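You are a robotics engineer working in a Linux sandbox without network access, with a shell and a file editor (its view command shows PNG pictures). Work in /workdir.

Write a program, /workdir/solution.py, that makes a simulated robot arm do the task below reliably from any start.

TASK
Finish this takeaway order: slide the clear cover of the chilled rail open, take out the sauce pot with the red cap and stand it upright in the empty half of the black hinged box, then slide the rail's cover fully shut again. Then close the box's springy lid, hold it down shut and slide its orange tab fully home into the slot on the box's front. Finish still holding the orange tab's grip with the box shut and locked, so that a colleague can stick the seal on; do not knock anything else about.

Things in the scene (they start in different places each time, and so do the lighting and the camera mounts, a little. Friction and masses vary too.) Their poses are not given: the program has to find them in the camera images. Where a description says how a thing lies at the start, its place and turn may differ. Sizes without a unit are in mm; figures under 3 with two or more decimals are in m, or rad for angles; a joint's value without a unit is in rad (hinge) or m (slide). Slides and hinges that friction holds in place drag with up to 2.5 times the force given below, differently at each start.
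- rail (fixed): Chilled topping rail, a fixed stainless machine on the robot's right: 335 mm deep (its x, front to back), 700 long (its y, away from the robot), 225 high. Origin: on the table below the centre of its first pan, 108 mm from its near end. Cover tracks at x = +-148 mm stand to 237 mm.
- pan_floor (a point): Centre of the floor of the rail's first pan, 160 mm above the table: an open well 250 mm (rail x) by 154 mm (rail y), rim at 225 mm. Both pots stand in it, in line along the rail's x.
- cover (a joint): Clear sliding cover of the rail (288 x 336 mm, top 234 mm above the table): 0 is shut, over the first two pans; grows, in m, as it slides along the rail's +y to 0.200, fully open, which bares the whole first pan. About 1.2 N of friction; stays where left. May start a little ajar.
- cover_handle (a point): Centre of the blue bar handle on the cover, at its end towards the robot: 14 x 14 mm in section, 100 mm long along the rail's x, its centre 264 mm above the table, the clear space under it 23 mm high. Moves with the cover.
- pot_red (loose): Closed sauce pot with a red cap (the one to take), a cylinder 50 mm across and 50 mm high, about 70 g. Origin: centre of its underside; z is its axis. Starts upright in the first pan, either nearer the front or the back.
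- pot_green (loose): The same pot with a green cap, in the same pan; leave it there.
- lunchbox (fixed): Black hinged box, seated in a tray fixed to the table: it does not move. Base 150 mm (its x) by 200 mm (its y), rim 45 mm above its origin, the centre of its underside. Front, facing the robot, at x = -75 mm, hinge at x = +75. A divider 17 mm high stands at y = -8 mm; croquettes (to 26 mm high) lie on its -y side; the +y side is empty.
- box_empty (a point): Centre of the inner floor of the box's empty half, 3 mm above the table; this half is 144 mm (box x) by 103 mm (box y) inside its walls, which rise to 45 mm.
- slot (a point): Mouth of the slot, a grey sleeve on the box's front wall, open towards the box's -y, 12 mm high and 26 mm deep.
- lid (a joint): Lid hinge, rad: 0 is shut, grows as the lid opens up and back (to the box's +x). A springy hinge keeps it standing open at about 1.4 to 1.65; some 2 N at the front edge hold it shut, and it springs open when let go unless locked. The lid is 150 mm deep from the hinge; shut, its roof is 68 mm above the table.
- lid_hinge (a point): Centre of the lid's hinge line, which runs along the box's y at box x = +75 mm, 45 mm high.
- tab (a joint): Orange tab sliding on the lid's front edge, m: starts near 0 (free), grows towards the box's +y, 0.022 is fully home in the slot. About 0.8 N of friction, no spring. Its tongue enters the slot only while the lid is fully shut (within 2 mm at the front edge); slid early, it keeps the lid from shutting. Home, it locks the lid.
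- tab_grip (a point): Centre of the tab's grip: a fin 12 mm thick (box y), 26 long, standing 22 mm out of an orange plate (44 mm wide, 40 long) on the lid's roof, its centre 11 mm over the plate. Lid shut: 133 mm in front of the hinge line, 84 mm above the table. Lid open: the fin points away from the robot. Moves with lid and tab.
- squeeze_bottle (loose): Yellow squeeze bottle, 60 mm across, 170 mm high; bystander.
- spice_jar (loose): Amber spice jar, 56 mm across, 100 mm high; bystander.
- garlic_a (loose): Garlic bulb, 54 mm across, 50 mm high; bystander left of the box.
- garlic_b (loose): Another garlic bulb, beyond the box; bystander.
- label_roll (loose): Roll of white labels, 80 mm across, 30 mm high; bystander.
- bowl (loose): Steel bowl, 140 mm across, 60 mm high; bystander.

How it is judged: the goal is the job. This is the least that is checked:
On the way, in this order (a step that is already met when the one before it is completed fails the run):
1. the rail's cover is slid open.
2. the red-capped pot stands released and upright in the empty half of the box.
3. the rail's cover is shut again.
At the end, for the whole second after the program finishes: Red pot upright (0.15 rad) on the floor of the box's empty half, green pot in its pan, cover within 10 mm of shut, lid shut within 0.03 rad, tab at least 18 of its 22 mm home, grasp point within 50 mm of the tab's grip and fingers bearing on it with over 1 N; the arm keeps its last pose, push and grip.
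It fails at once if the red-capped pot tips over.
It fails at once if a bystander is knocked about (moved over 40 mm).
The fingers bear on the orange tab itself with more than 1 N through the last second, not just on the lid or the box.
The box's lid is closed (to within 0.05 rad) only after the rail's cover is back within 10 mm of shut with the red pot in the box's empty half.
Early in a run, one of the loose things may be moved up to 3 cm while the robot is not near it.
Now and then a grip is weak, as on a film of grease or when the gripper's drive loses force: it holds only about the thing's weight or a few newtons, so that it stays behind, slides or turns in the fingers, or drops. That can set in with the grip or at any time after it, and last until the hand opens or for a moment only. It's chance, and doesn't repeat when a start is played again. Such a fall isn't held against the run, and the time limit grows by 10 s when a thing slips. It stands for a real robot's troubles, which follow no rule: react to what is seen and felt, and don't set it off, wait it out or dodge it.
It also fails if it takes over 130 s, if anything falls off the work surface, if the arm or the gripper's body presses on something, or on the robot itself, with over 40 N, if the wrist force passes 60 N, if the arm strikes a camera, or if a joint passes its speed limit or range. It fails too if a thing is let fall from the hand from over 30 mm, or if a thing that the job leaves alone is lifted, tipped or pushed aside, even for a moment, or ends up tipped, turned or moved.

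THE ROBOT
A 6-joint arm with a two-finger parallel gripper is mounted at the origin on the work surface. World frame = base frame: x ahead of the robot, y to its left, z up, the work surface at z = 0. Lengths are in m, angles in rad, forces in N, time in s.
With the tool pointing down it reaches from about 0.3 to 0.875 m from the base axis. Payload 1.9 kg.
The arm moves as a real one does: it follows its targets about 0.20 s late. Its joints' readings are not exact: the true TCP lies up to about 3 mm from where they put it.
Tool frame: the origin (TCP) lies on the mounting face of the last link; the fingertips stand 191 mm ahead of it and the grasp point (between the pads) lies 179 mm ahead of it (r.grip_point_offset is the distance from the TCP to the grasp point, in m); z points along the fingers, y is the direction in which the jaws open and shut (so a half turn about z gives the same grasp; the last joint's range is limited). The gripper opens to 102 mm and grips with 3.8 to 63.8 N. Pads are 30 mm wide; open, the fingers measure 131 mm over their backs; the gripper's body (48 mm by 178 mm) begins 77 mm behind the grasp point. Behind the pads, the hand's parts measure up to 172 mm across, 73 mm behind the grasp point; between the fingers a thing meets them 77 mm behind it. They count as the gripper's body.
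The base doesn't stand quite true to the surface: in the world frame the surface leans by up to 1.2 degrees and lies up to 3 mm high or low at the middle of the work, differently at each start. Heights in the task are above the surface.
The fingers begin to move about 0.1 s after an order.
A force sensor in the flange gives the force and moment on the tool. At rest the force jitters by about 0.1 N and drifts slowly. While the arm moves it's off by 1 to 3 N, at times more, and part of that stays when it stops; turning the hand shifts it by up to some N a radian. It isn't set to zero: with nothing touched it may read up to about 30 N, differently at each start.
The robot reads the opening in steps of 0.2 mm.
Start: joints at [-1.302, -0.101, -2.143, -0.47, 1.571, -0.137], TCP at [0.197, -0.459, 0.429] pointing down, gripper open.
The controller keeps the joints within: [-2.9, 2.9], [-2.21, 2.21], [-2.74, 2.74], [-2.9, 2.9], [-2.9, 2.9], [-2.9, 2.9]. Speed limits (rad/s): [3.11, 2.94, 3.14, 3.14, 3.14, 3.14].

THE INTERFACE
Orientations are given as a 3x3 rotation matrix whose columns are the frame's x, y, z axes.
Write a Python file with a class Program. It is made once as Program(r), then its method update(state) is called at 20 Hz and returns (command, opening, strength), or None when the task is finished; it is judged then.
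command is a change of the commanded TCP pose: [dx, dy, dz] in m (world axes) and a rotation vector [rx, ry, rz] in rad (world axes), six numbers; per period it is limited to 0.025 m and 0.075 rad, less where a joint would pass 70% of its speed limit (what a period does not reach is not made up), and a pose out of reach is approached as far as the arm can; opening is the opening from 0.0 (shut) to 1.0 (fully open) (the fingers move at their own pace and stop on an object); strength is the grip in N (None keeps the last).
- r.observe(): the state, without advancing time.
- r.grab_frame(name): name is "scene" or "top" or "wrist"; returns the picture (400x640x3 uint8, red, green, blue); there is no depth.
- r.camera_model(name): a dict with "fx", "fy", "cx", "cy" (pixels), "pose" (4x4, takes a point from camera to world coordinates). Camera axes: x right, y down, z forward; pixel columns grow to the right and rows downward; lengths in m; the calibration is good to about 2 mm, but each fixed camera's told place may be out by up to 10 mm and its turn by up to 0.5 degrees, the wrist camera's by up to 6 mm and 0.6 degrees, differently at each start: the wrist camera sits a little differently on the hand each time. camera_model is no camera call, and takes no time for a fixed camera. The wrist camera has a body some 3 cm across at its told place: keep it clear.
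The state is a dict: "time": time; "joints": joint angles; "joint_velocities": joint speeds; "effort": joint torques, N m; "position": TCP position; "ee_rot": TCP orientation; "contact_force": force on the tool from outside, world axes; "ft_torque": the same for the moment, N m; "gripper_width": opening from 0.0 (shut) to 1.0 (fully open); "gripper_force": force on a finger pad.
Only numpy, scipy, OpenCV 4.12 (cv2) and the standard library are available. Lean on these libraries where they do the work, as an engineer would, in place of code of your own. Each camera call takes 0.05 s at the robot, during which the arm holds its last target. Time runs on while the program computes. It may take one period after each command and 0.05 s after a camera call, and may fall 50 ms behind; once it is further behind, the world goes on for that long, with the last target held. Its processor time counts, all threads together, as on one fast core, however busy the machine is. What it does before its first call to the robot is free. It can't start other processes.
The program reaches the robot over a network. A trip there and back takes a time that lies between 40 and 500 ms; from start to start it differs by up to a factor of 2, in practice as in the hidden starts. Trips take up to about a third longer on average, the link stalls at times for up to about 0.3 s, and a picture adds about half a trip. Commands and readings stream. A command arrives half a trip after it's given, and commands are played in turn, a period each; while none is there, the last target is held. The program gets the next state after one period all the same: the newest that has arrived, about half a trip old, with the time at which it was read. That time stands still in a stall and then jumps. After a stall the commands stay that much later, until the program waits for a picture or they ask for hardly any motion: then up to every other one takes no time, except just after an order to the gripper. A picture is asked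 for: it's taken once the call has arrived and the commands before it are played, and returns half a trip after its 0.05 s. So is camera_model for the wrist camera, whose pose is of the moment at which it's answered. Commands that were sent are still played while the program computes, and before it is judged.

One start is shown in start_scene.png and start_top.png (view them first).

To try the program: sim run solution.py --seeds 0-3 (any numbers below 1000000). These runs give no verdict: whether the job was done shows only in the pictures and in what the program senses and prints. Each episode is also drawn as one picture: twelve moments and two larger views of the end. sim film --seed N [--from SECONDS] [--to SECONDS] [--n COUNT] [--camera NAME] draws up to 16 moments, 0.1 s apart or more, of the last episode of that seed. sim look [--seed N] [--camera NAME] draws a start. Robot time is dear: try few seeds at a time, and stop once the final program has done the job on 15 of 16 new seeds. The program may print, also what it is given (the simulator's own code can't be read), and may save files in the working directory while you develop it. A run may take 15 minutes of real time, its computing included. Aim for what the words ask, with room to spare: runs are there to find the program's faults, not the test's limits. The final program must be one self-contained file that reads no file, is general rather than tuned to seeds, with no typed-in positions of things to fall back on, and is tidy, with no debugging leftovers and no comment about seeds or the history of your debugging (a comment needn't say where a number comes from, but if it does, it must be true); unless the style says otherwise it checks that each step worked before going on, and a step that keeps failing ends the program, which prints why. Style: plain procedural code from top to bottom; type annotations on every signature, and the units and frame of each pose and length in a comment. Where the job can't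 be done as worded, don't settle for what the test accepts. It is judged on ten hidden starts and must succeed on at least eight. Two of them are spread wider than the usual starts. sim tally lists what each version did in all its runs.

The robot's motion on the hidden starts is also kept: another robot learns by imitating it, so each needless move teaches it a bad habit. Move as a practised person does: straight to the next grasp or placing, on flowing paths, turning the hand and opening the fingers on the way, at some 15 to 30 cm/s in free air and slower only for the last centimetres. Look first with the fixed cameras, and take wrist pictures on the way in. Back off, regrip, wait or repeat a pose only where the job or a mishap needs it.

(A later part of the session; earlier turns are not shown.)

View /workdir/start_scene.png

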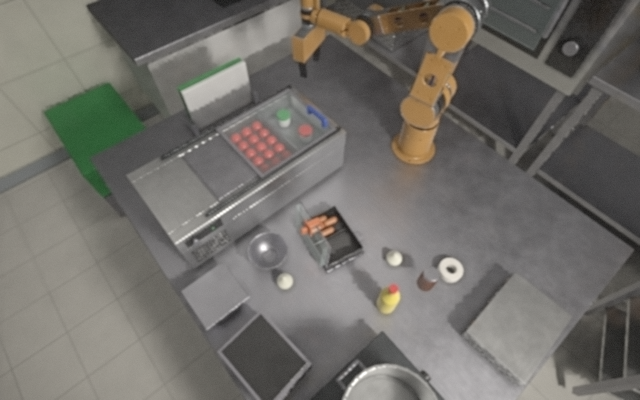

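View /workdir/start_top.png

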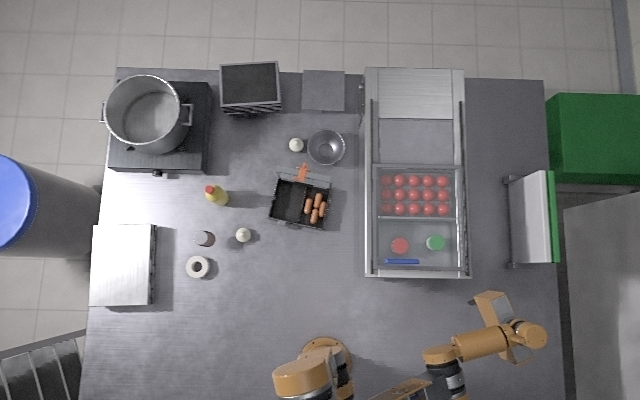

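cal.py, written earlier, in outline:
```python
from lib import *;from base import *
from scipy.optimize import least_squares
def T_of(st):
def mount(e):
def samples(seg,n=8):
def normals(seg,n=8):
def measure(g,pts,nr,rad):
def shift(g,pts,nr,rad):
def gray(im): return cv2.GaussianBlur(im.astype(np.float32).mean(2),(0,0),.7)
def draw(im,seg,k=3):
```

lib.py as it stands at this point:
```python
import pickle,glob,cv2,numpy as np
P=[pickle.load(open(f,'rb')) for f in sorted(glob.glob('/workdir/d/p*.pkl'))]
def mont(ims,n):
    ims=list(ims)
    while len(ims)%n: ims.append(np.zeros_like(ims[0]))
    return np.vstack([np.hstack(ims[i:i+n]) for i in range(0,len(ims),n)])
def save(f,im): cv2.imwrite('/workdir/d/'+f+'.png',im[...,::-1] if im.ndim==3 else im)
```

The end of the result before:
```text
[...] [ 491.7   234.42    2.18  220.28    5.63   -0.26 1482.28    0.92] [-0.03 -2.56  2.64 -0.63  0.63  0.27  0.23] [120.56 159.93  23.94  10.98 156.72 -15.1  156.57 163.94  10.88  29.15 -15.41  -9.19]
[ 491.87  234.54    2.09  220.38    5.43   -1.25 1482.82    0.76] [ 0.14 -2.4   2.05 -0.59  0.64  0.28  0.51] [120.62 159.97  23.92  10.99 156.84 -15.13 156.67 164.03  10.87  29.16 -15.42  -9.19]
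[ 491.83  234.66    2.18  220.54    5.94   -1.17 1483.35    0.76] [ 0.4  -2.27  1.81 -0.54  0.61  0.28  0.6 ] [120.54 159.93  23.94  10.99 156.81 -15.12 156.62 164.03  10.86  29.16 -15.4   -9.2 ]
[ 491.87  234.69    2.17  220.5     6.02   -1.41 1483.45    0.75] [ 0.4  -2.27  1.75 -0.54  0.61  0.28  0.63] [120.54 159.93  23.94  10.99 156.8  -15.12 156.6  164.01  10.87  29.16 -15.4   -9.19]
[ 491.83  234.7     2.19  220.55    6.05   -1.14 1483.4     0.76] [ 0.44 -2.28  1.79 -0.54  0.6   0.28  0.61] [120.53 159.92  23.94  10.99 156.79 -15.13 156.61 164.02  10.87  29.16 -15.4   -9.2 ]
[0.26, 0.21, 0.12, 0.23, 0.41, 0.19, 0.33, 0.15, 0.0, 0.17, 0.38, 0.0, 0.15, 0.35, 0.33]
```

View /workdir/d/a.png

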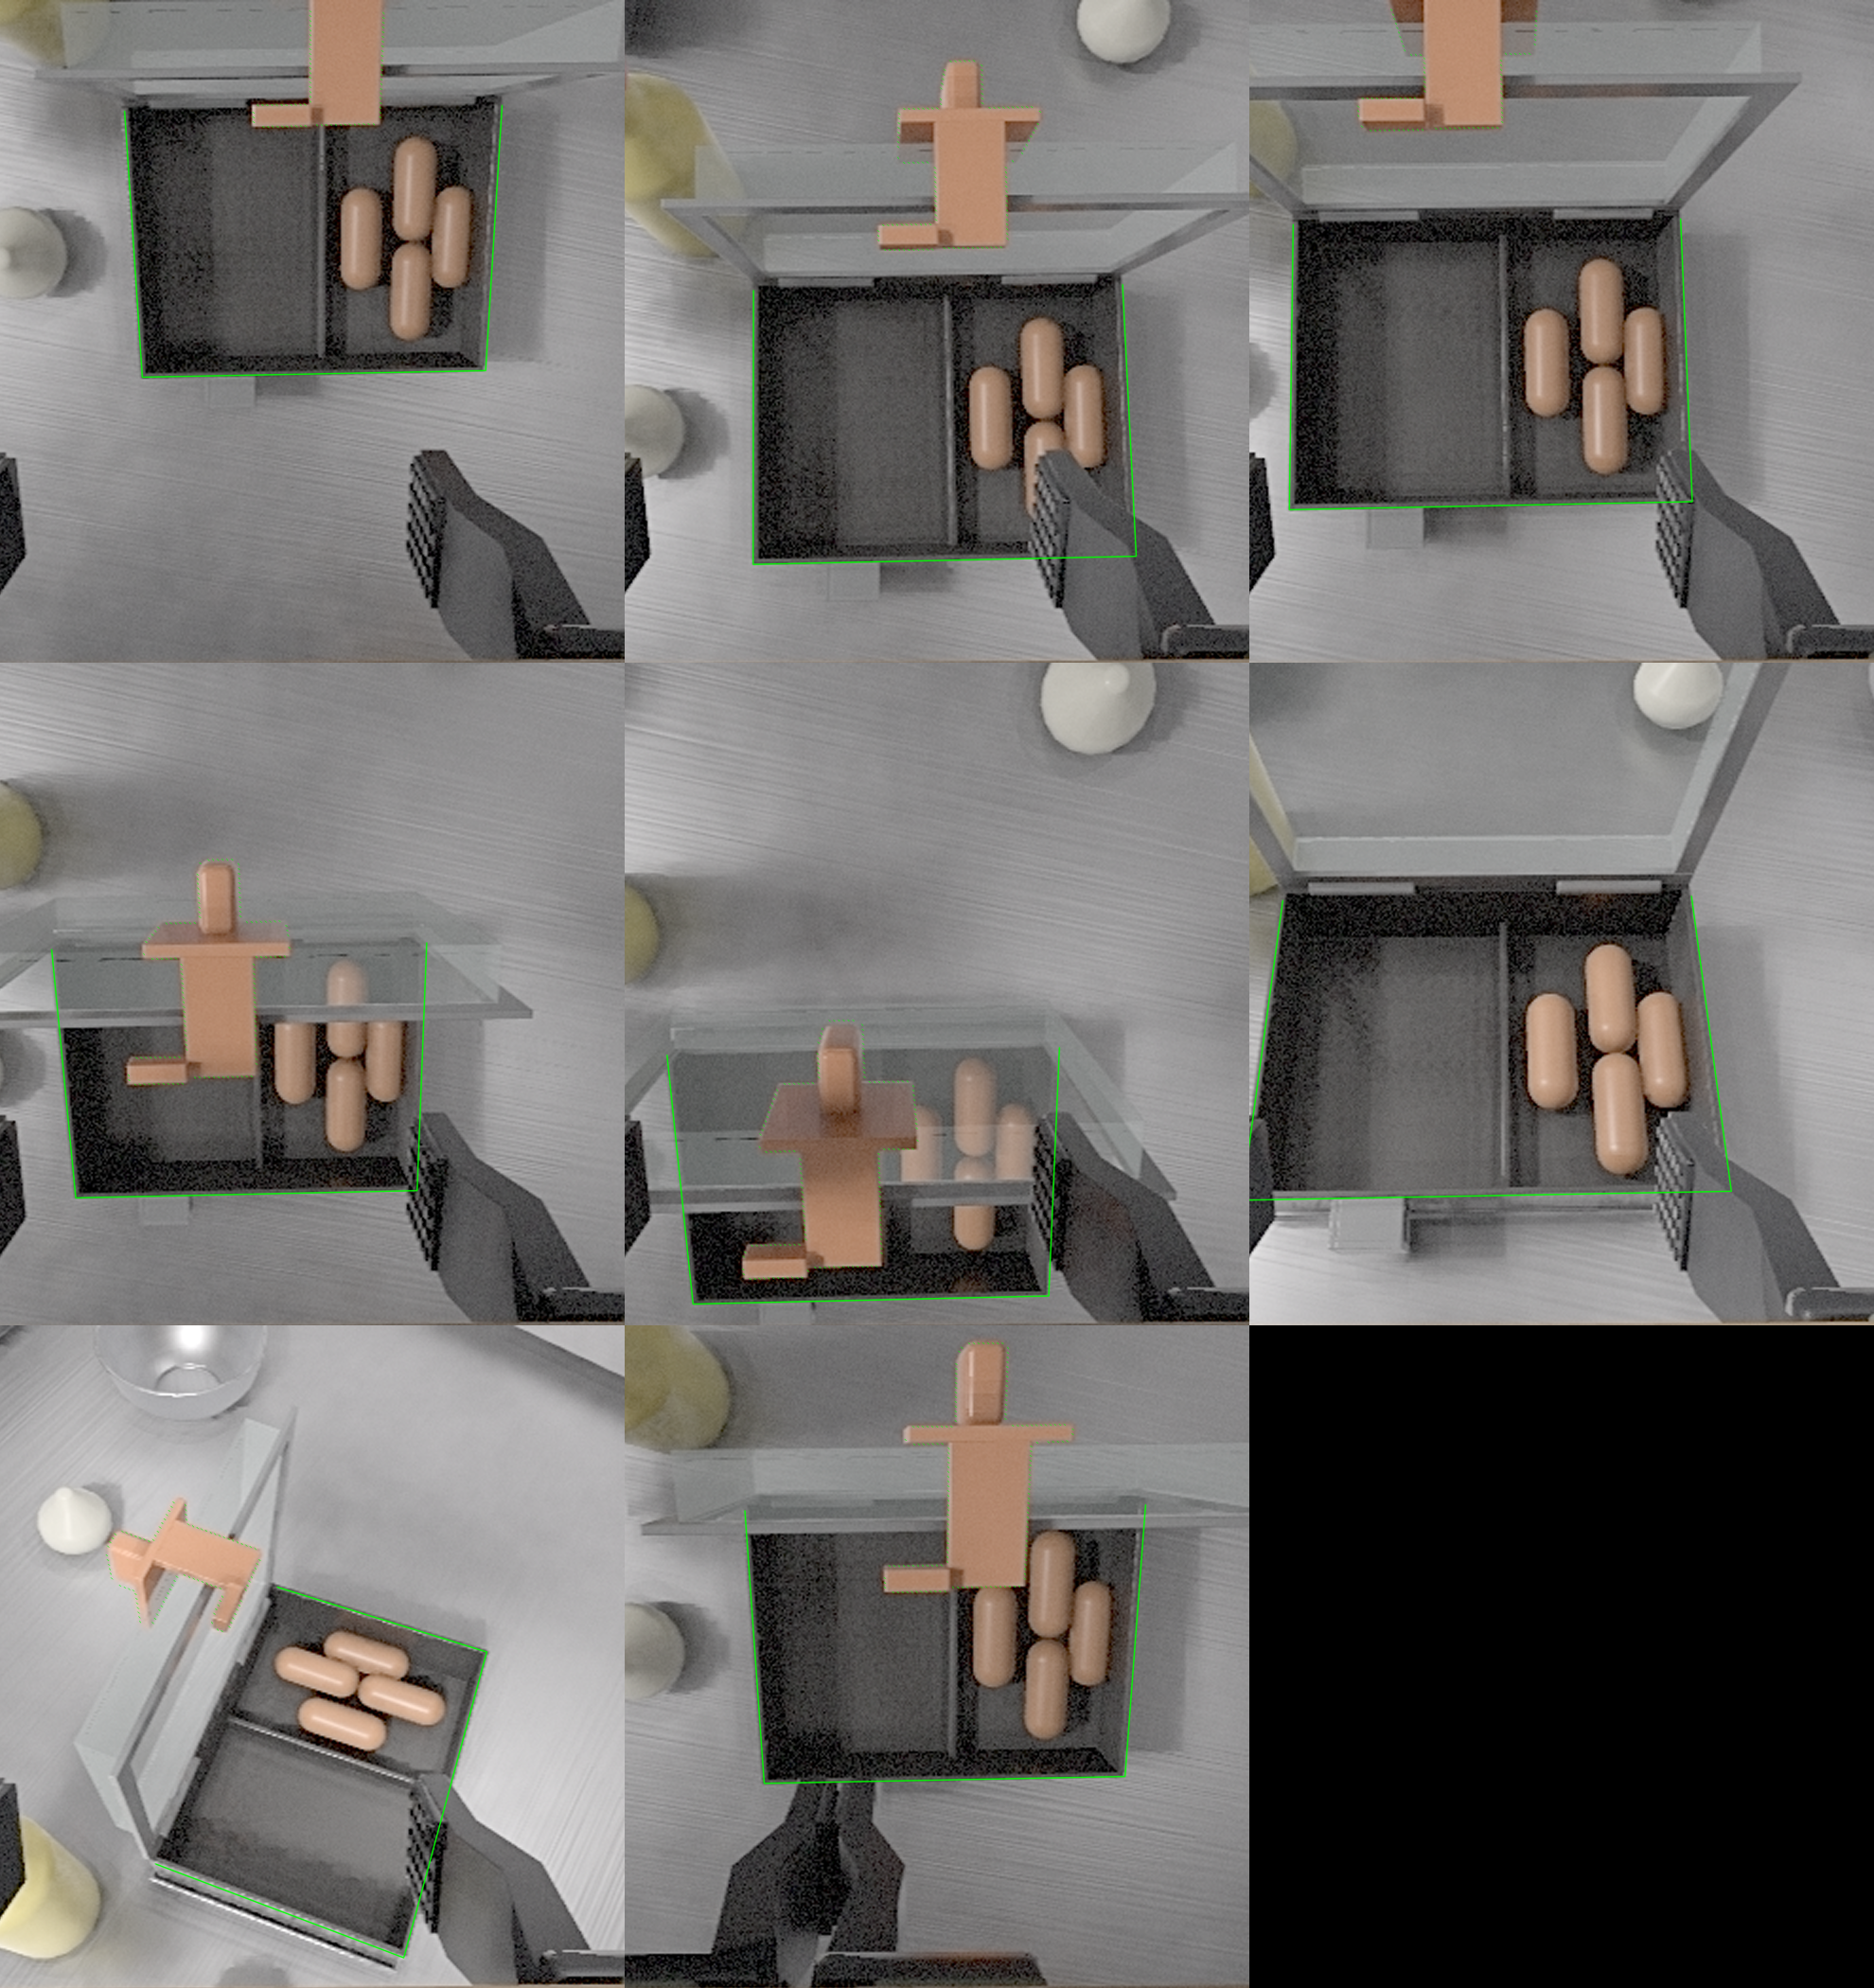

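```bash
cd /workdir; cat > t1.py <<'E'
from cal import *
ims=[];pr=[]
for o in P:
    im,cam=o['top'];_,h,a,_=find_handle(im,cam)
    U,V=np.meshgrid(np.arange(-.14,.26,.00125),np.arange(.68,-.1,-.00125))
    p=np.stack([h[0]+V*np.cos(a)+U*np.sin(a),h[1]+V*np.sin(a)-U*np.cos(a),U*0+.237],-1);uv=project(cam,p).astype(np.float32)
    ims.append(cv2.remap(im,uv[...,0],uv[...,1],cv2.INTER_CUBIC))
save('a',mont(ims,6))
log,pics=pickle.load(open('d/tour.pkl','rb'));W=[p for p in pics if p[0]=='wrist']
save('b',cv2.resize(W[2][2][:350,150:480],None,fx=3.5,fy=3.5,interpolation=cv2.INTER_CUBIC))
E
python3 t1.py
```

View /workdir/d/a.png

View /workdir/d/b.png

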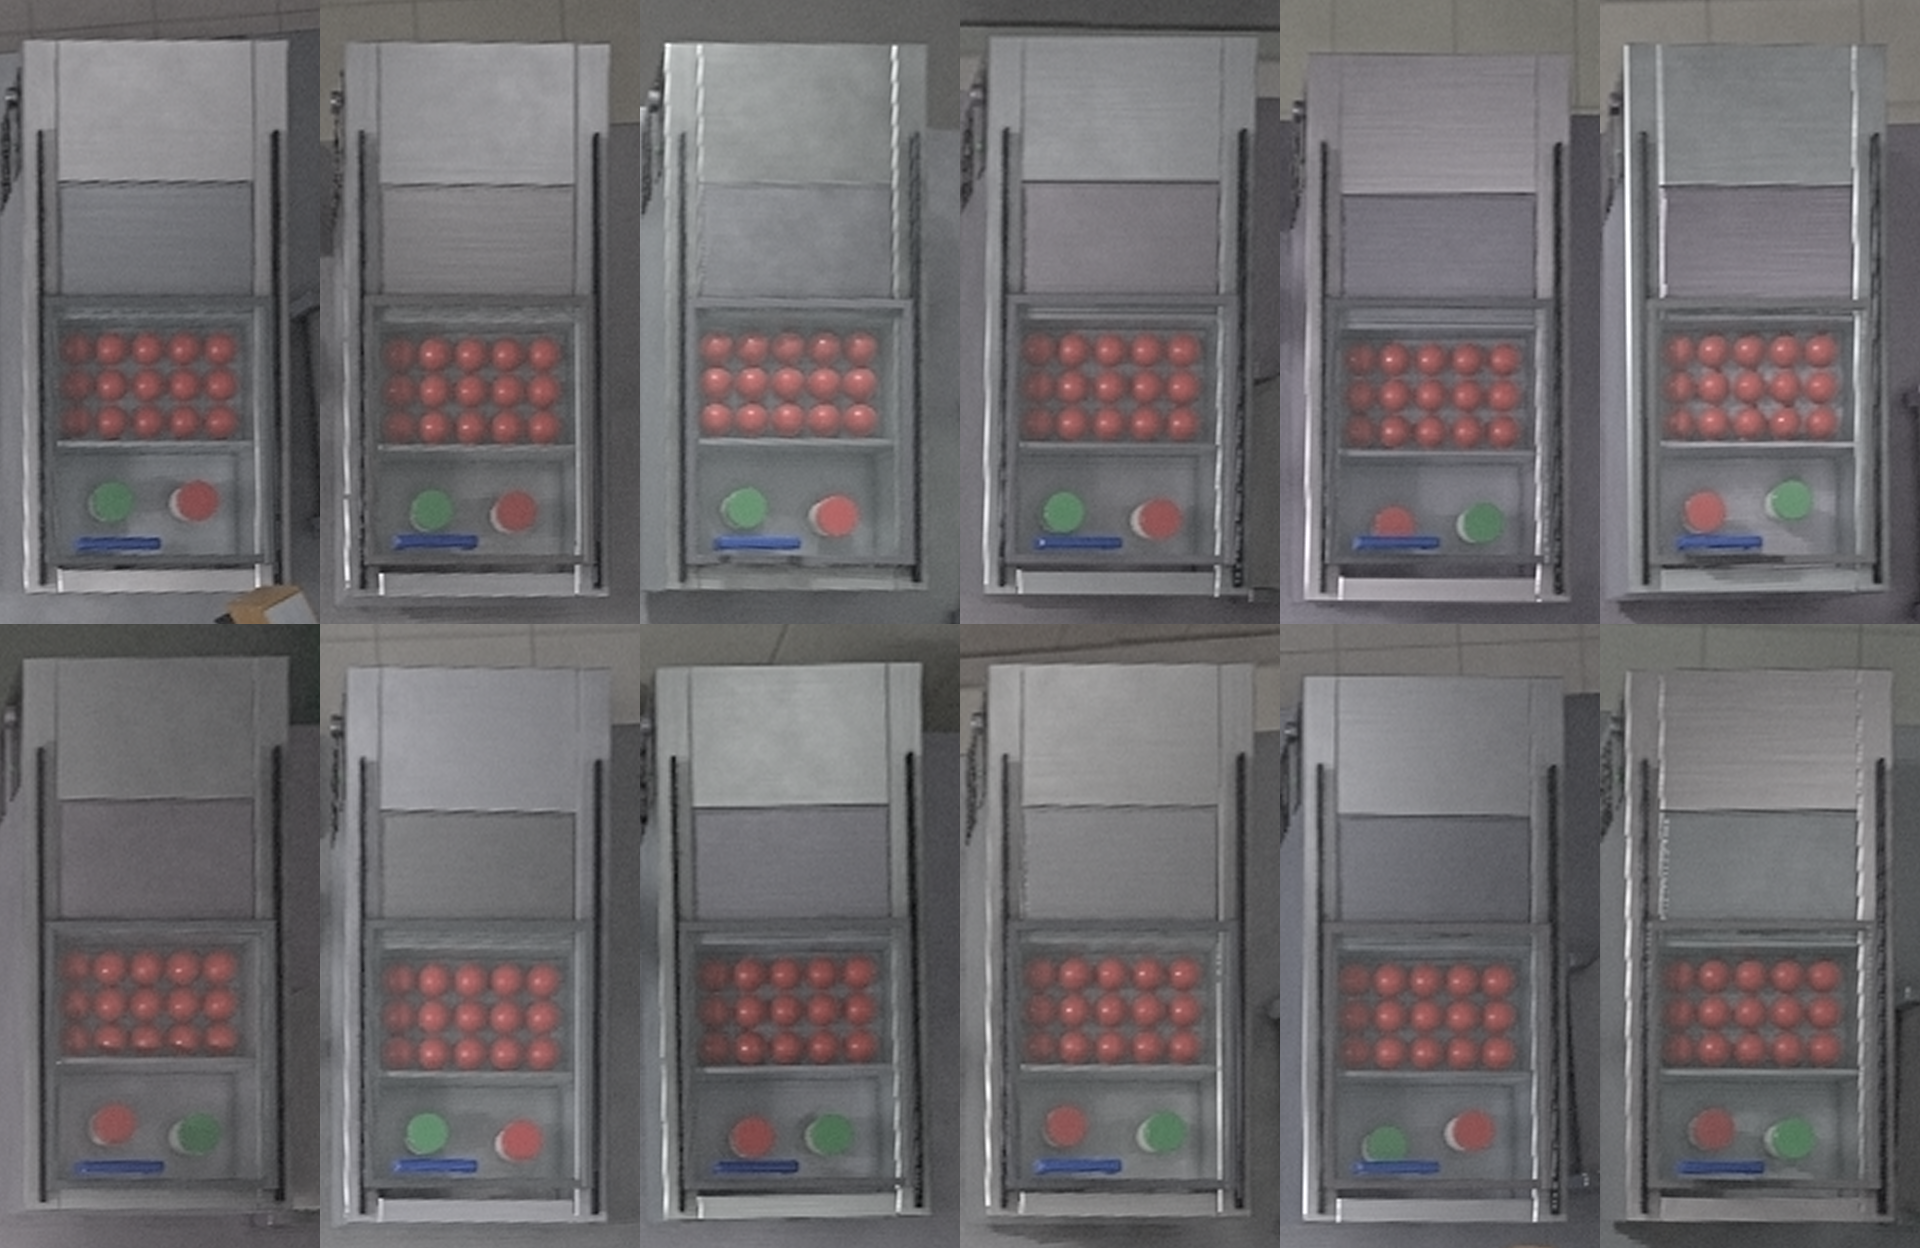

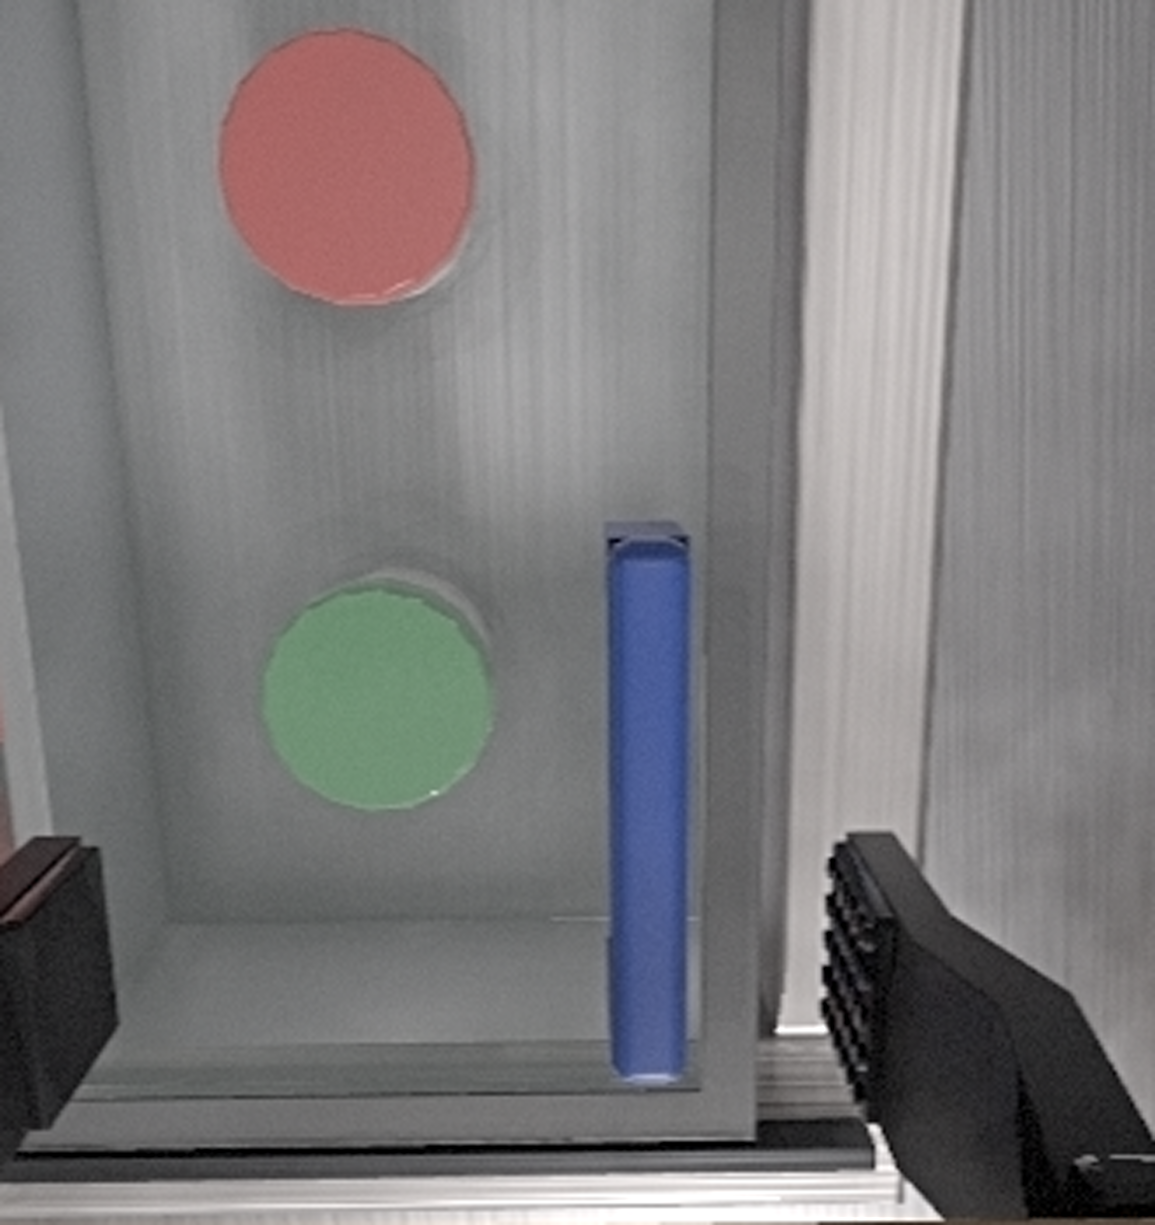

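```bash
cd /workdir; cat > solution.py <<'E'
"""Finish a takeaway order: put the red-capped pot into the box, then lock the box.

Lengths are in m, angles in rad, forces in N and times in s unless a comment says otherwise.

Frames:
  world  the robot's base frame.
  tool   origin at the TCP, z along the fingers, y along the jaws, camera on the +x side.
  rail   origin on the table below the first pan's centre, y along the cover's travel.
  box    origin at the centre of its underside, x from front to hinge, +y the empty half.
  lid    (distance from the hinge, box y, height over the plane of the lid's rim).

A hand pose is five numbers: the grasp point (world, m), the yaw of the tool's x axis about the
world's z (rad), and the lean (rad) by which the fingers point out along that yaw, 0 being down.
"""
from dataclasses import dataclass, field
from itertools import product
from typing import Any, Callable, Generator, Sequence, TypeVar

import cv2
import numpy as np
from scipy.optimize import least_squares
from scipy.spatial.transform import Rotation

Array = np.ndarray
Command = tuple[Array, float, float]
Result = TypeVar("Result")
Steps = Generator[Command, None, Result]
# A one-channel picture, and a map from a fit's unknowns to short edges in it (N x 2 x 2, pixels).
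# Seen along an edge, the channel is higher on the left.
Trace = tuple[Array, Callable[[Array], Array]]

# ---- Robot ----
PERIOD = 0.05         # s
FULL_OPENING = 0.102  # m between the pads
TIP_AHEAD = 0.012     # m from the grasp point to the fingertips, tool z
FINGER_HALF = 0.015   # m, half a finger's width, tool x
FINGER_DEPTH = 0.016  # m from a pad to the back of its finger, tool y
FAST = 0.28           # m/s in free air
SLOW = 0.08           # m/s over the last centimetres
TURN_RATE = 1.0       # rad/s
# Outline of the open hand as the wrist camera sees it (tool frame, m).
FINGER_BACK = np.array([[15.3, 54.5, 191], [15.3, 60.1, 191], [15.3, 60.1, 163.2],
                        [15.3, 67.1, 143.3], [15.3, 64.7, 121.3]]) / 1000
PAD_EDGE = np.array([[14, -51, 190.5], [-14, -51, 190.5], [-14, -51, 165]]) / 1000
BODY_EDGE = np.array([[18.9, -25, 102.4], [18.9, 25, 102.4]]) / 1000

# ---- Rail (rail frame, m) ----
RAIL_TOP = 0.225
RAIL_ENDS = (-0.108, 0.592)
TRACK_X, TRACK_HALF, TRACK_TOP, TRACK_ENDS = 0.148, 0.004, 0.237, (-0.098, 0.466)
PAN_HALF = np.array([0.125, 0.077])
PAN_FLOOR = 0.160
HANDLE_SHUT = np.array([-0.055, -0.058, 0.264])  # centre of the bar with the cover shut
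COVER_TRAVEL = 0.200
# The bar and its two posts as ranges of x, y and z about the bar's centre.
HANDLE_PARTS = np.array([[(-50, 50), (-7, 7), (-6, 6)],
                         [(-50, -40), (-7, 7), (-30, 0)],
                         [(40, 50), (-7, 7), (-30, 0)]]) / 1000

# ---- Pot (m) ----
POT_RADIUS, POT_HEIGHT = 0.025, 0.050
POT_GRASP = 0.032  # height of the grasp point over the pot's underside
POT_LEAN = 0.38    # rad; keeps the wrist camera off the open lid while the pot is set down

# ---- Box (box frame, m) ----
BOX_HALF = np.array([0.075, 0.100])
RIM = 0.045
POT_PLACE = np.array([-0.018, 0.042, 0.003])  # where the pot's underside is to stand
TAB_TRAVEL = 0.022
PLATE_TOP = 0.028  # lid frame
# The tab's fin, plate, skirt and tongue as ranges of the three lid coordinates.
TAB_PARTS = np.array([[(120.5, 145.5), (-6, 6), (28, 49.5)],
                      [(120.5, 160), (-22, 22), (24, 28)],
                      [(157, 160), (-11, 11), (-15, 24)],
                      [(157, 164), (11, 29), (-15.4, -9.2)]]) / 1000


class StepFailed(Exception):
    """A step of the job cannot be completed."""


@dataclass
class View:
    image: Array            # RGB
    camera: dict[str, Any]  # as from camera_model, its pose camera to world


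@dataclass
class Arm:
    r: Any
    state: dict[str, Any]   # the newest reading
    pose: Array             # the commanded hand pose
    tcp: Array              # the commanded TCP frame, tool to world, 4x4
    opening: float = FULL_OPENING  # m
    strength: float = 10.0         # N
    camera: dict[str, Any] = field(default_factory=dict)  # wrist camera, its pose camera to tool


# ======================================== Geometry ========================================

def frame(origin: Array, yaw: float, tilt: Sequence[float] = (0.0, 0.0)) -> Array:
    """4x4 frame at origin (m), turned by yaw about z, then tilted about x and y (rad)."""
    result = np.eye(4)
    result[:3, :3] = (Rotation.from_rotvec([*tilt, 0]) * Rotation.from_rotvec([0, 0, yaw])).as_matrix()
    result[:3, 3] = origin
    return result


def apply(transform: Array, points: Array | Sequence[float]) -> Array:
    """Points (m) taken out of the frame of a 4x4 transform into its parent."""
    return np.asarray(points) @ transform[:3, :3].T + transform[:3, 3]


def within(transform: Array, points: Array) -> Array:
    """Points (m) taken from the parent into the frame of a 4x4 transform."""
    return (points - transform[:3, 3]) @ transform[:3, :3]


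def heading(transform: Array) -> float:
    """Yaw of a frame's x axis (world, rad)."""
    return float(np.arctan2(transform[1, 0], transform[0, 0]))


def lid_to_box(points: Array, angle: float) -> Array:
    """Lid frame to box frame (m) with the lid open by angle (rad)."""
    out, side, up = np.moveaxis(points, -1, 0)
    return np.stack([BOX_HALF[0] - out * np.cos(angle) + up * np.sin(angle), side,
                     RIM + out * np.sin(angle) + up * np.cos(angle)], -1)


def project(camera: dict[str, Any], points: Array) -> Array:
    """Pixels of points given in the parent frame of the camera's pose (m)."""
    local = within(camera["pose"], points)
    return local[..., :2] / local[..., 2:] * (camera["fx"], camera["fy"]) + (camera["cx"], camera["cy"])


def unproject(camera: dict[str, Any], pixels: Array, height: float) -> Array:
    """Points (world, m) at which the rays through pixels reach a height (world z, m)."""
    flat = (pixels - (camera["cx"], camera["cy"])) / (camera["fx"], camera["fy"])
    rays = np.concatenate([flat, np.ones_like(flat[..., :1])], -1) @ camera["pose"][:3, :3].T
    eye = camera["pose"][:3, 3]
    return eye + rays * (height - eye[2]) / rays[..., 2:]


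# ====================================== Edge fitting ======================================

def channel(image: Array, weights: Sequence[float]) -> Array:
    """A smoothed weighted sum of red, green and blue."""
    return cv2.GaussianBlur(image.astype(np.float32) @ np.float32(weights), (0, 0), 0.7)


def brightness(image: Array) -> Array:
    return channel(image, (1 / 3, 1 / 3, 1 / 3))


def pieces(line: Array | Sequence[Sequence[float]], count: int) -> Array:
    """Each stretch of a polyline, less its very ends, cut into count edges (N x 2 x 3, same frame)."""
    line = np.asarray(line, float)
    cuts = np.linspace(line[:-1], line[1:], count + 3)[1:-1]
    return np.stack([cuts[:-1], cuts[1:]], 2).reshape(-1, 2, 3)


def middles_and_normals(edges: Array) -> tuple[Array, Array]:
    """Midpoints of edges in a picture, and unit normals to their left (pixels)."""
    along = edges[:, 1] - edges[:, 0]
    along = along / np.linalg.norm(along, axis=1, keepdims=True)
    return edges.mean(1), along[:, ::-1] * (1, -1)


def silhouette(parts: Array, to_pixels: Callable[[Array], Array]) -> Array:
    """Edges (N x 2 x 3, the parts' frame, m) on the outline of a set of cuboids, outside on the left."""
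    corners = np.array([list(product(*ranges)) for ranges in parts])
    pixels = to_pixels(corners).astype(np.float32)
    hulls = [cv2.convexHull(p, returnPoints=False)[:, 0] for p in pixels]
    kept = []
    for part, hull in enumerate(hulls):
        others = [pixels[k, h] for k, h in enumerate(hulls) if k != part]
        for ends in zip(hull, np.roll(hull, -1)):
            count = int(np.linalg.norm(pixels[part, ends[0]] - pixels[part, ends[1]]) / 3)
            edges = pieces(corners[part, list(ends)], count)
            middles, normals = middles_and_normals(to_pixels(edges))
            kept += [edge for edge, outside in zip(edges, middles + 2 * normals)
                     if all(cv2.pointPolygonTest(o, tuple(outside), True) < -1.5 for o in others)]
    return np.array(kept)


def slopes(picture: Array, middles: Array, normals: Array, offsets: Array) -> Array:
    """Rise of the picture over two pixels along the normals, at middles + offsets (pixels)."""
    at = (middles[:, None] + offsets).astype(np.float32)
    step = normals[:, None].astype(np.float32)
    ahead, behind = (cv2.remap(picture, at + side * step, None, cv2.INTER_LINEAR,
                               borderMode=cv2.BORDER_REPLICATE) for side in (1, -1))
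    return ahead - behind


def match_as_whole(picture: Array, edges: Array, reach: int) -> tuple[Array, Array, Array]:
    """Targets, normals and weights for edges shifted together by up to reach pixels."""
    middles, normals = middles_and_normals(edges)
    shifts = np.mgrid[-reach:reach + 1:1.5, -reach:reach + 1:1.5].reshape(2, -1).T
    score = np.clip(slopes(picture, middles, normals, shifts), -12, 12).mean(0)
    return middles + shifts[score.argmax()], normals, np.full(len(edges), 0.5)


def match_singly(picture: Array, edges: Array, reach: int) -> tuple[Array, Array, Array]:
    """Targets, normals and weights for edges moved each to the steepest rise within reach pixels."""
    middles, normals = middles_and_normals(edges)
    along = np.arange(-reach, reach + 0.1, 0.25)
    rise = slopes(picture, middles, normals, along[:, None] * normals[:, None])
    peak = rise.max(1, keepdims=True)
    crest = np.clip(rise - 0.7 * peak, 0, None) * (abs(along - along[rise.argmax(1), None]) < 1.6)
    offset = crest @ along / (crest.sum(1) + 1e-9)
    seen = np.all((middles > 3) & (middles < np.array(picture.shape[::-1]) - 4), 1)
    return middles + offset[:, None] * normals, normals, np.clip(peak[:, 0] / 12, 0, 1) * seen


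def fit_edges(traces: list[Trace], guess: Array, spread: Array, reach: int,
              start: Array | None = None) -> tuple[Array, float]:
    """Unknowns that lay the traces on their pictures, and the least share of a trace that is matched.

    The unknowns are expected within about spread of guess, and the edges within reach pixels of
    where start (or else guess) puts them.
    """
    def misses(x: Array) -> list[Array]:
        return [((model(x).mean(1) - targets) * normals).sum(1)
                for (_, model), (targets, normals, _) in zip(traces, matches)]

    def residuals(scaled: Array) -> Array:
        weighted = [2 * miss * match[2] for miss, match in zip(misses(guess + scaled * spread), matches)]
        return np.concatenate([*weighted, scaled])

    def loss(z: Array) -> Array:
        """Cauchy loss for the edges; the prior stays quadratic."""
        rho = np.stack([np.log1p(z), 1 / (1 + z), -1 / (1 + z) ** 2])
        rho[:, -len(guess):] = [z[-len(guess):], np.ones(len(guess)), np.zeros(len(guess))]
        return rho

    scaled = np.zeros(len(guess)) if start is None else (start - guess) / spread
    for matcher, pixels, kind in ((match_as_whole, reach, "linear"), (match_singly, 6, "soft_l1"),
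                                  (match_singly, 3, loss), (match_singly, 2, loss)):
        matches = [matcher(picture, model(guess + scaled * spread), pixels) for picture, model in traces]
        scaled = least_squares(residuals, scaled, loss=kind, max_nfev=8, ftol=1e-3).x
    found = guess + scaled * spread
    return found, min(float(np.mean((abs(miss) < 1.2) & (match[2] > 0.3)))
                      for miss, match in zip(misses(found), matches))


# ======================================= Perception =======================================

def calibrate_wrist(view: View) -> dict[str, Any]:
    """The wrist camera with its pose (camera to tool) corrected by the outline of the open hand."""
    def corrected(x: Array) -> dict[str, Any]:  # x: shift (tool, m) and turn (tool, rad)
        pose = view.camera["pose"].copy()
        pose[:3, 3] += x[:3]
        pose[:3, :3] = Rotation.from_rotvec(x[3:]).as_matrix() @ pose[:3, :3]
        return {**view.camera, "pose": pose}

    right = pieces(FINGER_BACK, 8)
    left = np.concatenate([pieces(FINGER_BACK[::-1] * (1, -1, 1), 8), pieces(PAD_EDGE, 8)])
    body = pieces(BODY_EDGE, 10)
    light = brightness(view.image)
    x, share = fit_edges([(light, lambda x: project(corrected(x), right)),
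                          (light, lambda x: project(corrected(x), left)),
                          (channel(view.image, (-2, 0, 2)), lambda x: project(corrected(x), body))],
                         np.zeros(6), np.array([0.004] * 3 + [0.005] * 3), 36)
    if share < 0.4:
        print("The fingers' outline is unclear; the wrist camera is used as told.")
        return view.camera
    return corrected(x)


def colour_mask(image: Array, main: int, margin: float) -> Array:
    """Where one of red, green and blue exceeds both others by a share of itself."""
    colours = cv2.GaussianBlur(image, (0, 0), 0.8).astype(np.float32)
    return colours[..., main] - np.delete(colours, main, 2).max(2) > margin * colours[..., main] + 4


def blobs(view: View, mask: Array, height: float) -> list[tuple[Array, Array, Array]]:
    """Each patch of a mask, laid at a height (world z, m).

    Gives its centre (world, m), its short and long standard deviation (m) and its short axis (world).
    """
    count, labels, stats, _ = cv2.connectedComponentsWithStats(mask.astype(np.uint8))
    found = []
    for label in np.flatnonzero(stats[1:count, cv2.CC_STAT_AREA] >= 30) + 1:
        points = unproject(view.camera, np.argwhere(labels == label)[:, ::-1], height)
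        variances, axes = np.linalg.eigh(np.cov(points[:, :2].T))
        found.append((points.mean(0), np.sqrt(abs(variances)), axes[:, 0]))
    return found


def fit_handle(view: View, guess: Array, spread: Array, reach: int) -> tuple[Array, float]:
    """Centre of the handle's bar (world, m) and yaw of the rail (rad), and the share matched."""
    def to_pixels(x: Array, points: Array) -> Array:
        return project(view.camera, apply(frame(x[:3], x[3]), points))

    edges = silhouette(HANDLE_PARTS, lambda points: to_pixels(guess, points))
    return fit_edges([(channel(view.image, (1, 0, -1)), lambda x: to_pixels(x, edges))], guess, spread, reach)


def find_rail(view: View) -> tuple[Array, float]:
    """From the top camera: the rail's frame (rail to world) and how far the cover is ajar (m)."""
    bars = blobs(view, colour_mask(view.image, 2, 0.22), HANDLE_SHUT[2])
    misfits = [abs(size * np.sqrt(12) - (0.015, 0.100)).sum() for _, size, _ in bars]
    if min(misfits, default=1) > 0.035:
        raise StepFailed("the cover's blue handle is not in the top picture")
    centre, _, across = bars[int(np.argmin(misfits))]
    yaw = np.arctan(across[1] / across[0]) - np.pi / 2
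    handle, _ = fit_handle(view, np.append(centre, yaw), np.array([0.005, 0.005, 1e-4, 0.01]), 2)

    near, far = TRACK_ENDS
    edges = [pieces([(0.11, RAIL_ENDS[0], RAIL_TOP), (-0.11, RAIL_ENDS[0], RAIL_TOP)][::-1], 12),
             pieces([(0.11, RAIL_ENDS[1], RAIL_TOP), (-0.11, RAIL_ENDS[1], RAIL_TOP)], 12)]
    for x in (-TRACK_X, TRACK_X):
        low, high = x - TRACK_HALF, x + TRACK_HALF
        edges += [pieces([(low, near, TRACK_TOP), (low, far, TRACK_TOP)], 25),
                  pieces([(low, far, TRACK_TOP), (high, far, TRACK_TOP)], 4),
                  pieces([(high, far, TRACK_TOP), (high, near, TRACK_TOP)], 25),
                  pieces([(high, near, TRACK_TOP), (low, near, TRACK_TOP)], 4)]
    edges = np.concatenate(edges)
    origin = apply(frame(handle[:3], handle[3]), -HANDLE_SHUT - (0, 0.010, 0))
    x, share = fit_edges([(brightness(view.image), lambda x: project(view.camera, apply(frame(x[:3], x[3]), edges)))],
                         np.append(origin, handle[3]), np.array([0.006, 0.012, 0.005, 0.02]), 6)
    if share < 0.35:
        raise StepFailed("the rail's outline does not fit the top picture")
    rail = frame(x[:3], x[3])
    seen = unproject(view.camera, project(view.camera, handle[:3]), x[2] + HANDLE_SHUT[2])
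    return rail, float(within(rail, seen)[1] - HANDLE_SHUT[1])


def find_box(view: View) -> Array:
    """From the top camera: the box's rough frame (box to world)."""
    cell, margin = 0.005, 30  # m, cells
    ground = np.stack(np.meshgrid(np.arange(0.1, 1.0, cell), np.arange(-0.45, 0.65, cell), [0.035],
                                  indexing="ij"), -1)[:, :, 0]
    plan = cv2.remap(view.image, project(view.camera, ground).astype(np.float32), None,
                     cv2.INTER_LINEAR, borderMode=cv2.BORDER_REPLICATE).astype(np.float32)
    light = plan.max(2)
    orange = np.clip(((plan[..., 0] - plan[..., 2]) / (light + 10) - 0.15) / 0.2, 0, 1)
    dark = np.clip((0.75 - light / np.median(light)) / 0.25, 0, 1)
    features = np.dstack([np.maximum(dark, orange), orange]).astype(np.float32)
    u, v = np.mgrid[-margin:margin + 1, -margin:margin + 1] * cell
    candidates = []
    for yaw in np.radians(np.arange(-45, 46, 2.5)):
        x, y = u * np.cos(yaw) + v * np.sin(yaw), v * np.cos(yaw) - u * np.sin(yaw)  # box frame, m
        base = (abs(x) < BOX_HALF[0]) & (abs(y) < BOX_HALF[1])
        around = (x > -0.1) & (x < BOX_HALF[0]) & (abs(y) < 0.125) & ~base
        food, empty = ((abs(x) < 0.055) & (abs(y - middle) < 0.035) for middle in (-0.055, 0.045))
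        template = np.dstack([base / base.sum() - around / around.sum(),
                              0.5 * (food / food.sum() - empty / empty.sum())]).astype(np.float32)
        _, score, _, (column, row) = cv2.minMaxLoc(cv2.matchTemplate(features, template, cv2.TM_CCORR))
        candidates.append((score, yaw, row + margin, column + margin))
    score, yaw, row, column = max(candidates)
    if score < 0.7:
        raise StepFailed("the black box is not in the top picture")
    return frame(ground[row, column] * (1, 1, 0), yaw)


def fit_box(view: View, box: Array, angle: float, front_in_view: bool) -> tuple[Array, float, float]:
    """From the wrist camera: the box's frame (box to world), the lid's angle (rad), the tab's place (m)."""
    def rim_pixels(x: Array, points: Array) -> Array:  # x: origin, yaw, two tilts, lid angle, tab
        return project(view.camera, apply(frame(x[:3], x[3], x[4:6]), points))

    def tab_pixels(x: Array, points: Array) -> Array:
        return rim_pixels(x, lid_to_box(points + (0, x[7], 0), x[6]))

    half_x, half_y = BOX_HALF
    rim = [pieces([(-half_x, half_y, RIM), (half_x, half_y, RIM)], 20),
           pieces([(half_x, -half_y, RIM), (-half_x, -half_y, RIM)], 20)]
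    if front_in_view:
        rim += [pieces([(-half_x, -half_y, RIM), (-half_x, half_y, RIM)], 30)]
    else:  # the hinge's two barrels
        rim += [pieces([(0.072, y, RIM), (0.072, y - 0.05, RIM)], 10) for y in (0.086, -0.036)]
    rim = np.concatenate(rim)
    guess = np.array([*box[:3, 3], heading(box), 0, 0, angle, 0.001])
    spread = np.array([0.012, 0.012, 0.005, 0.04, 0.008, 0.008, 0.1, 0.0015])
    rim_trace = (brightness(view.image), lambda x: rim_pixels(x, rim))
    start, _ = fit_edges([rim_trace], guess, spread, 10 if front_in_view else 30)
    tab = silhouette(TAB_PARTS, lambda points: tab_pixels(start, points))
    tab_trace = (channel(view.image, (-1, 1, 0)), lambda x: tab_pixels(x, tab))
    start, _ = fit_edges([tab_trace], start, spread * (0.1, 0.3, 0.3, 0.1, 0.1, 0.1, 1, 1), 48)
    x, share = fit_edges([rim_trace, tab_trace], guess, spread, 4, start)
    if share < 0.35:
        raise StepFailed("the box and its tab do not fit the wrist picture")
    return frame(x[:3], x[3], x[4:6]), float(x[6]), float(x[7])


def find_caps(view: View, main: int, height: float) -> list[Array]:
    """Centres (world, m) of the red (main 0) or green (main 1) patches of a cap's size at a height (m)."""
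    mask = colour_mask(view.image, main, (0.2, 0.1)[main])
    if main == 0:  # orange is not red
        red, green, blue = np.moveaxis(cv2.GaussianBlur(view.image, (0, 0), 0.8).astype(int), 2, 0)
        mask &= green - blue < 0.25 * (red - green)
    return [centre for centre, size, _ in blobs(view, mask, height)
            if size[0] > 0.25 * POT_RADIUS and 0.38 * POT_RADIUS < size[1] < 0.7 * POT_RADIUS]


def pot_in_pan(view: View, main: int, rail: Array) -> Array | None:
    """Centre of the cap (world, m) of the pot of one colour in the first pan, if it is seen."""
    caps = find_caps(view, main, rail[2, 3] + PAN_FLOOR + POT_HEIGHT)
    return next((cap for cap in caps if np.all(abs(within(rail, cap)[:2]) < PAN_HALF - 0.01)), None)


def fit_red_cap(view: View, cap: Array, height_spread: float) -> Array | None:
    """Centre of the red cap (world, m) from its outline, if that is a level circle."""
    turn = np.linspace(2 * np.pi, 0, 49)
    circle = POT_RADIUS * np.stack([np.cos(turn), np.sin(turn), 0 * turn], 1)
    edges = np.stack([circle[:-1], circle[1:]], 1)
    x, share = fit_edges([(channel(view.image, (-1, 1, 0)), lambda x: project(view.camera, edges + x))],
                         cap, np.array([0.01, 0.01, height_spread]), 6)
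    return x if share > 0.55 else None


# ========================================= Motion =========================================

def measured_tcp(arm: Arm) -> Array:
    """Tool to world, 4x4, from the newest reading."""
    tcp = np.eye(4)
    tcp[:3, :3], tcp[:3, 3] = arm.state["ee_rot"], arm.state["position"]
    return tcp


def grasp_point(arm: Arm) -> Array:
    """The grasp point (world, m) from the newest reading."""
    return apply(measured_tcp(arm), (0, 0, arm.r.grip_point_offset))


def gap(arm: Arm) -> float:
    """The measured distance between the pads (m)."""
    return arm.state["gripper_width"] * FULL_OPENING


def hand(point: Array, yaw: float, lean: float = 0.0) -> Array:
    """The hand pose with its grasp point at point (world, m)."""
    return np.array([*point, yaw, lean])


def shifted(pose: Array, shift: Array | Sequence[float]) -> Array:
    """A hand pose moved by shift (world, m)."""
    return pose + (*shift, 0, 0)


def command(arm: Arm, pose: Array) -> Command:
    """The order that takes the commanded hand pose to pose in one period."""
    tcp = np.eye(4)
    tcp[:3, :3] = Rotation.from_euler("ZYX", [pose[3], -pose[4], np.pi]).as_matrix()
    tcp[:3, 3] = pose[:3] - arm.r.grip_point_offset * tcp[:3, 2]
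    change = np.concatenate([tcp[:3, 3] - arm.tcp[:3, 3],
                             Rotation.from_matrix(tcp[:3, :3] @ arm.tcp[:3, :3].T).as_rotvec()])
    arm.pose, arm.tcp = pose, tcp
    return change, arm.opening / FULL_OPENING, arm.strength


def hold(arm: Arm, seconds: float) -> Steps[None]:
    for _ in range(round(seconds / PERIOD)):
        yield command(arm, arm.pose)


def settle(arm: Arm) -> Steps[None]:
    """Hold until the readings show the arm at rest at the end of the commands sent."""
    for _ in range(40):
        if (np.linalg.norm(grasp_point(arm) - arm.pose[:3]) < 0.0006
                and abs(arm.state["joint_velocities"]).max() < 0.02):
            return
        yield command(arm, arm.pose)


def move(arm: Arm, legs: Sequence[tuple[Array, float]], blend: float = 0.5,
         abort: Callable[[], bool] = lambda: False) -> Steps[bool]:
    """Flow through hand poses, each leg at its speed (m/s), rounding corners over blend seconds.

    Brakes and gives False as soon as abort() holds.
    """
    poses = np.array([arm.pose, *(pose for pose, _ in legs)])
    changes = np.diff(poses, axis=0)
    durations = np.maximum(np.linalg.norm(changes[:, :3], axis=1) / [speed for _, speed in legs],
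                           np.linalg.norm(changes[:, 3:], axis=1) / TURN_RATE)
    times = np.concatenate([[0], np.cumsum(durations + 1e-6)])
    window = np.hanning(round(blend / PERIOD) + 2)[1:-1]
    window /= window.sum()
    ticks = PERIOD * np.arange(2 - len(window), times[-1] / PERIOD + len(window))
    path = np.stack([np.convolve(np.interp(ticks, times, values), window, "valid") for values in poses.T], 1)
    for pose in path:
        stride = pose - arm.pose
        yield command(arm, pose)
        if abort():
            for share in (0.75, 0.5, 0.25):
                yield command(arm, arm.pose + share * stride)
            return False
    return True


def grip(arm: Arm, strength: float) -> Steps[float]:
    """Close the fingers with a strength (N); gives the gap (m) at which they stop."""
    arm.opening, arm.strength = 0.0, strength
    for _ in range(50):
        yield command(arm, arm.pose)
        if arm.state["gripper_force"] > 0.5 * strength or gap(arm) < 0.003:
            break
    return gap(arm)


def release(arm: Arm, opening: float) -> Steps[None]:
    """Open the fingers to a gap (m) and give them the time to let go."""
    arm.opening = opening
    yield from hold(arm, 0.25)


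def look_fixed(arm: Arm) -> View:
    return View(arm.r.grab_frame("top"), arm.r.camera_model("top"))


def look(arm: Arm) -> Steps[View]:
    """Let the arm catch up with its commands and take a wrist picture."""
    yield from hold(arm, 0.3)
    image = arm.r.grab_frame("wrist")
    arm.state = arm.r.observe()
    return View(image, {**arm.camera, "pose": measured_tcp(arm) @ arm.camera["pose"]})
E
cat > t2.py <<'E'
from lib import *
import solution as S, time
from solution import *
np.set_printoptions(precision=1,suppress=True,linewidth=170)
of=S.fit_edges;sh=[]
def ff(*a,**k):
    r=of(*a,**k);sh.append(round(r[1],2));return r
S.fit_edges=ff
def T_of(st):
    T=np.eye(4);T[:3,:3]=st['ee_rot'];T[:3,3]=st['position'];return T
M0=np.linalg.inv(T_of(P[0]['st']))@P[0]['wrist'][1]['pose']
for k,o in enumerate(P):
    sh.clear();t=time.process_time()
    c=calibrate_wrist(View(o['wrist'][0],dict(o['wrist'][1],pose=M0)));t1=time.process_time()
    if k==0: C=c
    v=View(*o['top']);rail,aj=find_rail(v);t2=time.process_time();b=find_box(v);t3=time.process_time()
    m=colour_mask(v.image,0,.2);p=within(rail,unproject(v.camera,np.argwhere(m)[:,::-1],.2+rail[2,3]));p=p[(abs(p[:,0])<.13)&(abs(p[:,1]-.17)<.09)]
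    print((c['pose']-M0)[:3,3]*1e3,rail[:3,3]*1e3,round(np.degrees(heading(rail)),1),'ajar',round(aj*1e3,1),'tom',p.mean(0)[:2]*1e3,[within(rail,pot_in_pan(v,i,rail))[:2]*1e3 for i in (0,1)],sh,round(t1-t,2),round(t2-t1,2),round(t3-t2,2))
log,pics=pickle.load(open('d/tour.pkl','rb'));W=[p for p in pics if p[0]=='wrist']
V=[View(w[2],dict(C,pose=T_of(w[4])@C['pose'])) for w in W]
v=View(*P[0]['top']);rail,aj=find_rail(v);b=find_box(v)
for i in (1,2):
    sh.clear();x,_=fit_handle(V[i],np.r_[apply(rail,HANDLE_SHUT+(0,aj,0)),heading(rail)],np.array([.012,.012,.005,.02]),40);print(x*1e3,heading(rail),fit_red_cap(V[i],pot_in_pan(V[i],0,rail),.005)*1e3,sh)
for i,f in ((3,0),(4,0),(5,0),(6,1),(10,1)):
    sh.clear();t=time.process_time();B,a,tb=fit_box(V[i],B if f else b,1.52,f);print(B[:3,3]*1e3,B[:2,2]*1e3,heading(B),a,tb*1e3,sh,time.process_time()-t)
E
OMP_NUM_THREADS=1 python3 t2.py
```

```text
[ 2.7 -3.   4.5] [ 392.8 -369.8   -6.2] -94.7 ajar 9.9 tom [ 10.3 159.1] [array([55.8,  8. ]), array([-51.6,   8.3])] [1.0, 1.0, 0.92] 0.03 0.04 0.1
[ 4.1 -1.   2. ] [ 505.8 -263.1   -3.8] -93.9 ajar 15.4 tom [  8.4 159.5] [array([51.8,  2.4]), array([-55.3,   4.6])] [1.0, 1.0, 0.93] 0.02 0.03 0.1
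[1.6 3.4 3.4] [ 482.8 -334.2   -8.5] -85.7 ajar 8.8 tom [ -1.7 155.5] [array([ 57.2, -12.2]), array([-59.3,  -1.9])] [0.98, 0.97, 0.85] 0.02 0.04 0.1
[-1.3 -1.5  4.8] [ 461.1 -419.2    8.9] -89.3 ajar 12.5 tom [  7.9 158.1] [array([ 57.7, -11.7]), array([-64.2,  -3.1])] [1.0, 1.0, 0.94] 0.02 0.03 0.09
[-2.6 -0.7 -3.1] [ 470.  -288.2   -6.9] -91.3 ajar 22.4 tom [  7.5 158.5] [array([-52.4,  -5.4]), array([60.9, -7.4])] [1.0, 1.0, 0.86] 0.02 0.04 0.1
[-5.2 -2.5 -1. ] [ 495.1 -369.8  -14.2] -92.5 ajar 10.5 tom [  3.5 160.1] [array([-64.4,  -3.2]), array([46.8, 10.6])] [1.0, 1.0, 0.77] 0.02 0.04 0.1
[-0.6 -2.4  6.9] [ 482.5 -444.     3.4] -90.6 ajar 1.0 tom [  7.9 159.9] [array([-49.,   2.]), array([ 58.7, -10.5])] [1.0, 1.0, 0.9] 0.02 0.04 0.09
[-1.1  1.5  3.3] [ 463.7 -276.8   -5.7] -92.5 ajar 16.9 tom [  6.9 159.1] [array([60.2, -2.4]), array([-59.9,   7.3])] [1.0, 1.0, 0.94] 0.02 0.04 0.1
[0.8 1.9 3.8] [ 470.  -294.9   -1.5] -87.5 ajar 13.2 tom [  7.  159.6] [array([-50.5,  -3. ]), array([48.9, -1.8])] [0.98, 1.0, 0.94] 0.02 0.03 0.1
[ 4.  -1.2  0.5] [ 480.7 -358.2   -2.2] -94.3 ajar 10.9 tom [  6.9 160.5] [array([-63.5,   9.3]), array([62.3,  2.2])] [1.0, 1.0, 0.91] 0.02 0.03 0.1
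[ 2.9  2.6 -0.4] [ 420.4 -392.7   -9.9] -92.9 ajar 17.7 tom [  8.9 158.1] [array([53.5,  8.4]), array([-57.4,  -6.2])] [1.0, 1.0, 0.84] 0.02 0.04 0.1
[ 0.3 -2.5  4.7] [ 463.4 -395.8    7.3] -87.5 ajar 16.8 tom [  7.3 158.2] [array([-53.3,   8.3]), array([47.7, -3.2])] [1.0, 1.0, 0.84] 0.02 0.03 0.1
[  351.4  -297.7   247.6 -1643.4] -1.6528710897076317 [ 399.4 -423.6  208.1] [1.0, 1.0]
[  350.8  -297.2   248.2 -1642.7] -1.6528710897076317 [ 398.8 -424.   207.8] [0.99, 1.0]
[489.  237.3  -5.7] [ -0.6 -13.4] 0.21930057871171452 1.501353889225294 -0.12606425860350098 [1.0, 0.5, 0.5] 0.08799564300000018
[489.  235.4   2.5] [15.5 -3.1] 0.21870561070923164 1.4823888876358433 0.9335117355083353 [0.92, 0.93, 0.92] 0.09084166600000021
[489.2 235.4   2.4] [ 9.9 -6.6] 0.2202170109427747 1.4866408902586667 1.104968875708932 [0.9, 0.56, 0.59] 0.10035221099999969
[489.8 235.9   3.2] [ 11.8 -12.2] 0.2202489092804673 1.4803621488223466 2.059175915860035 [0.84, 0.88, 0.86] 0.08331195799999991
[490.  235.5   2.9] [9.  3.1] 0.2189510001003853 1.4789979835731353 -0.4439537982704623 [0.74, 0.97, 0.81] 0.09370382400000032
```

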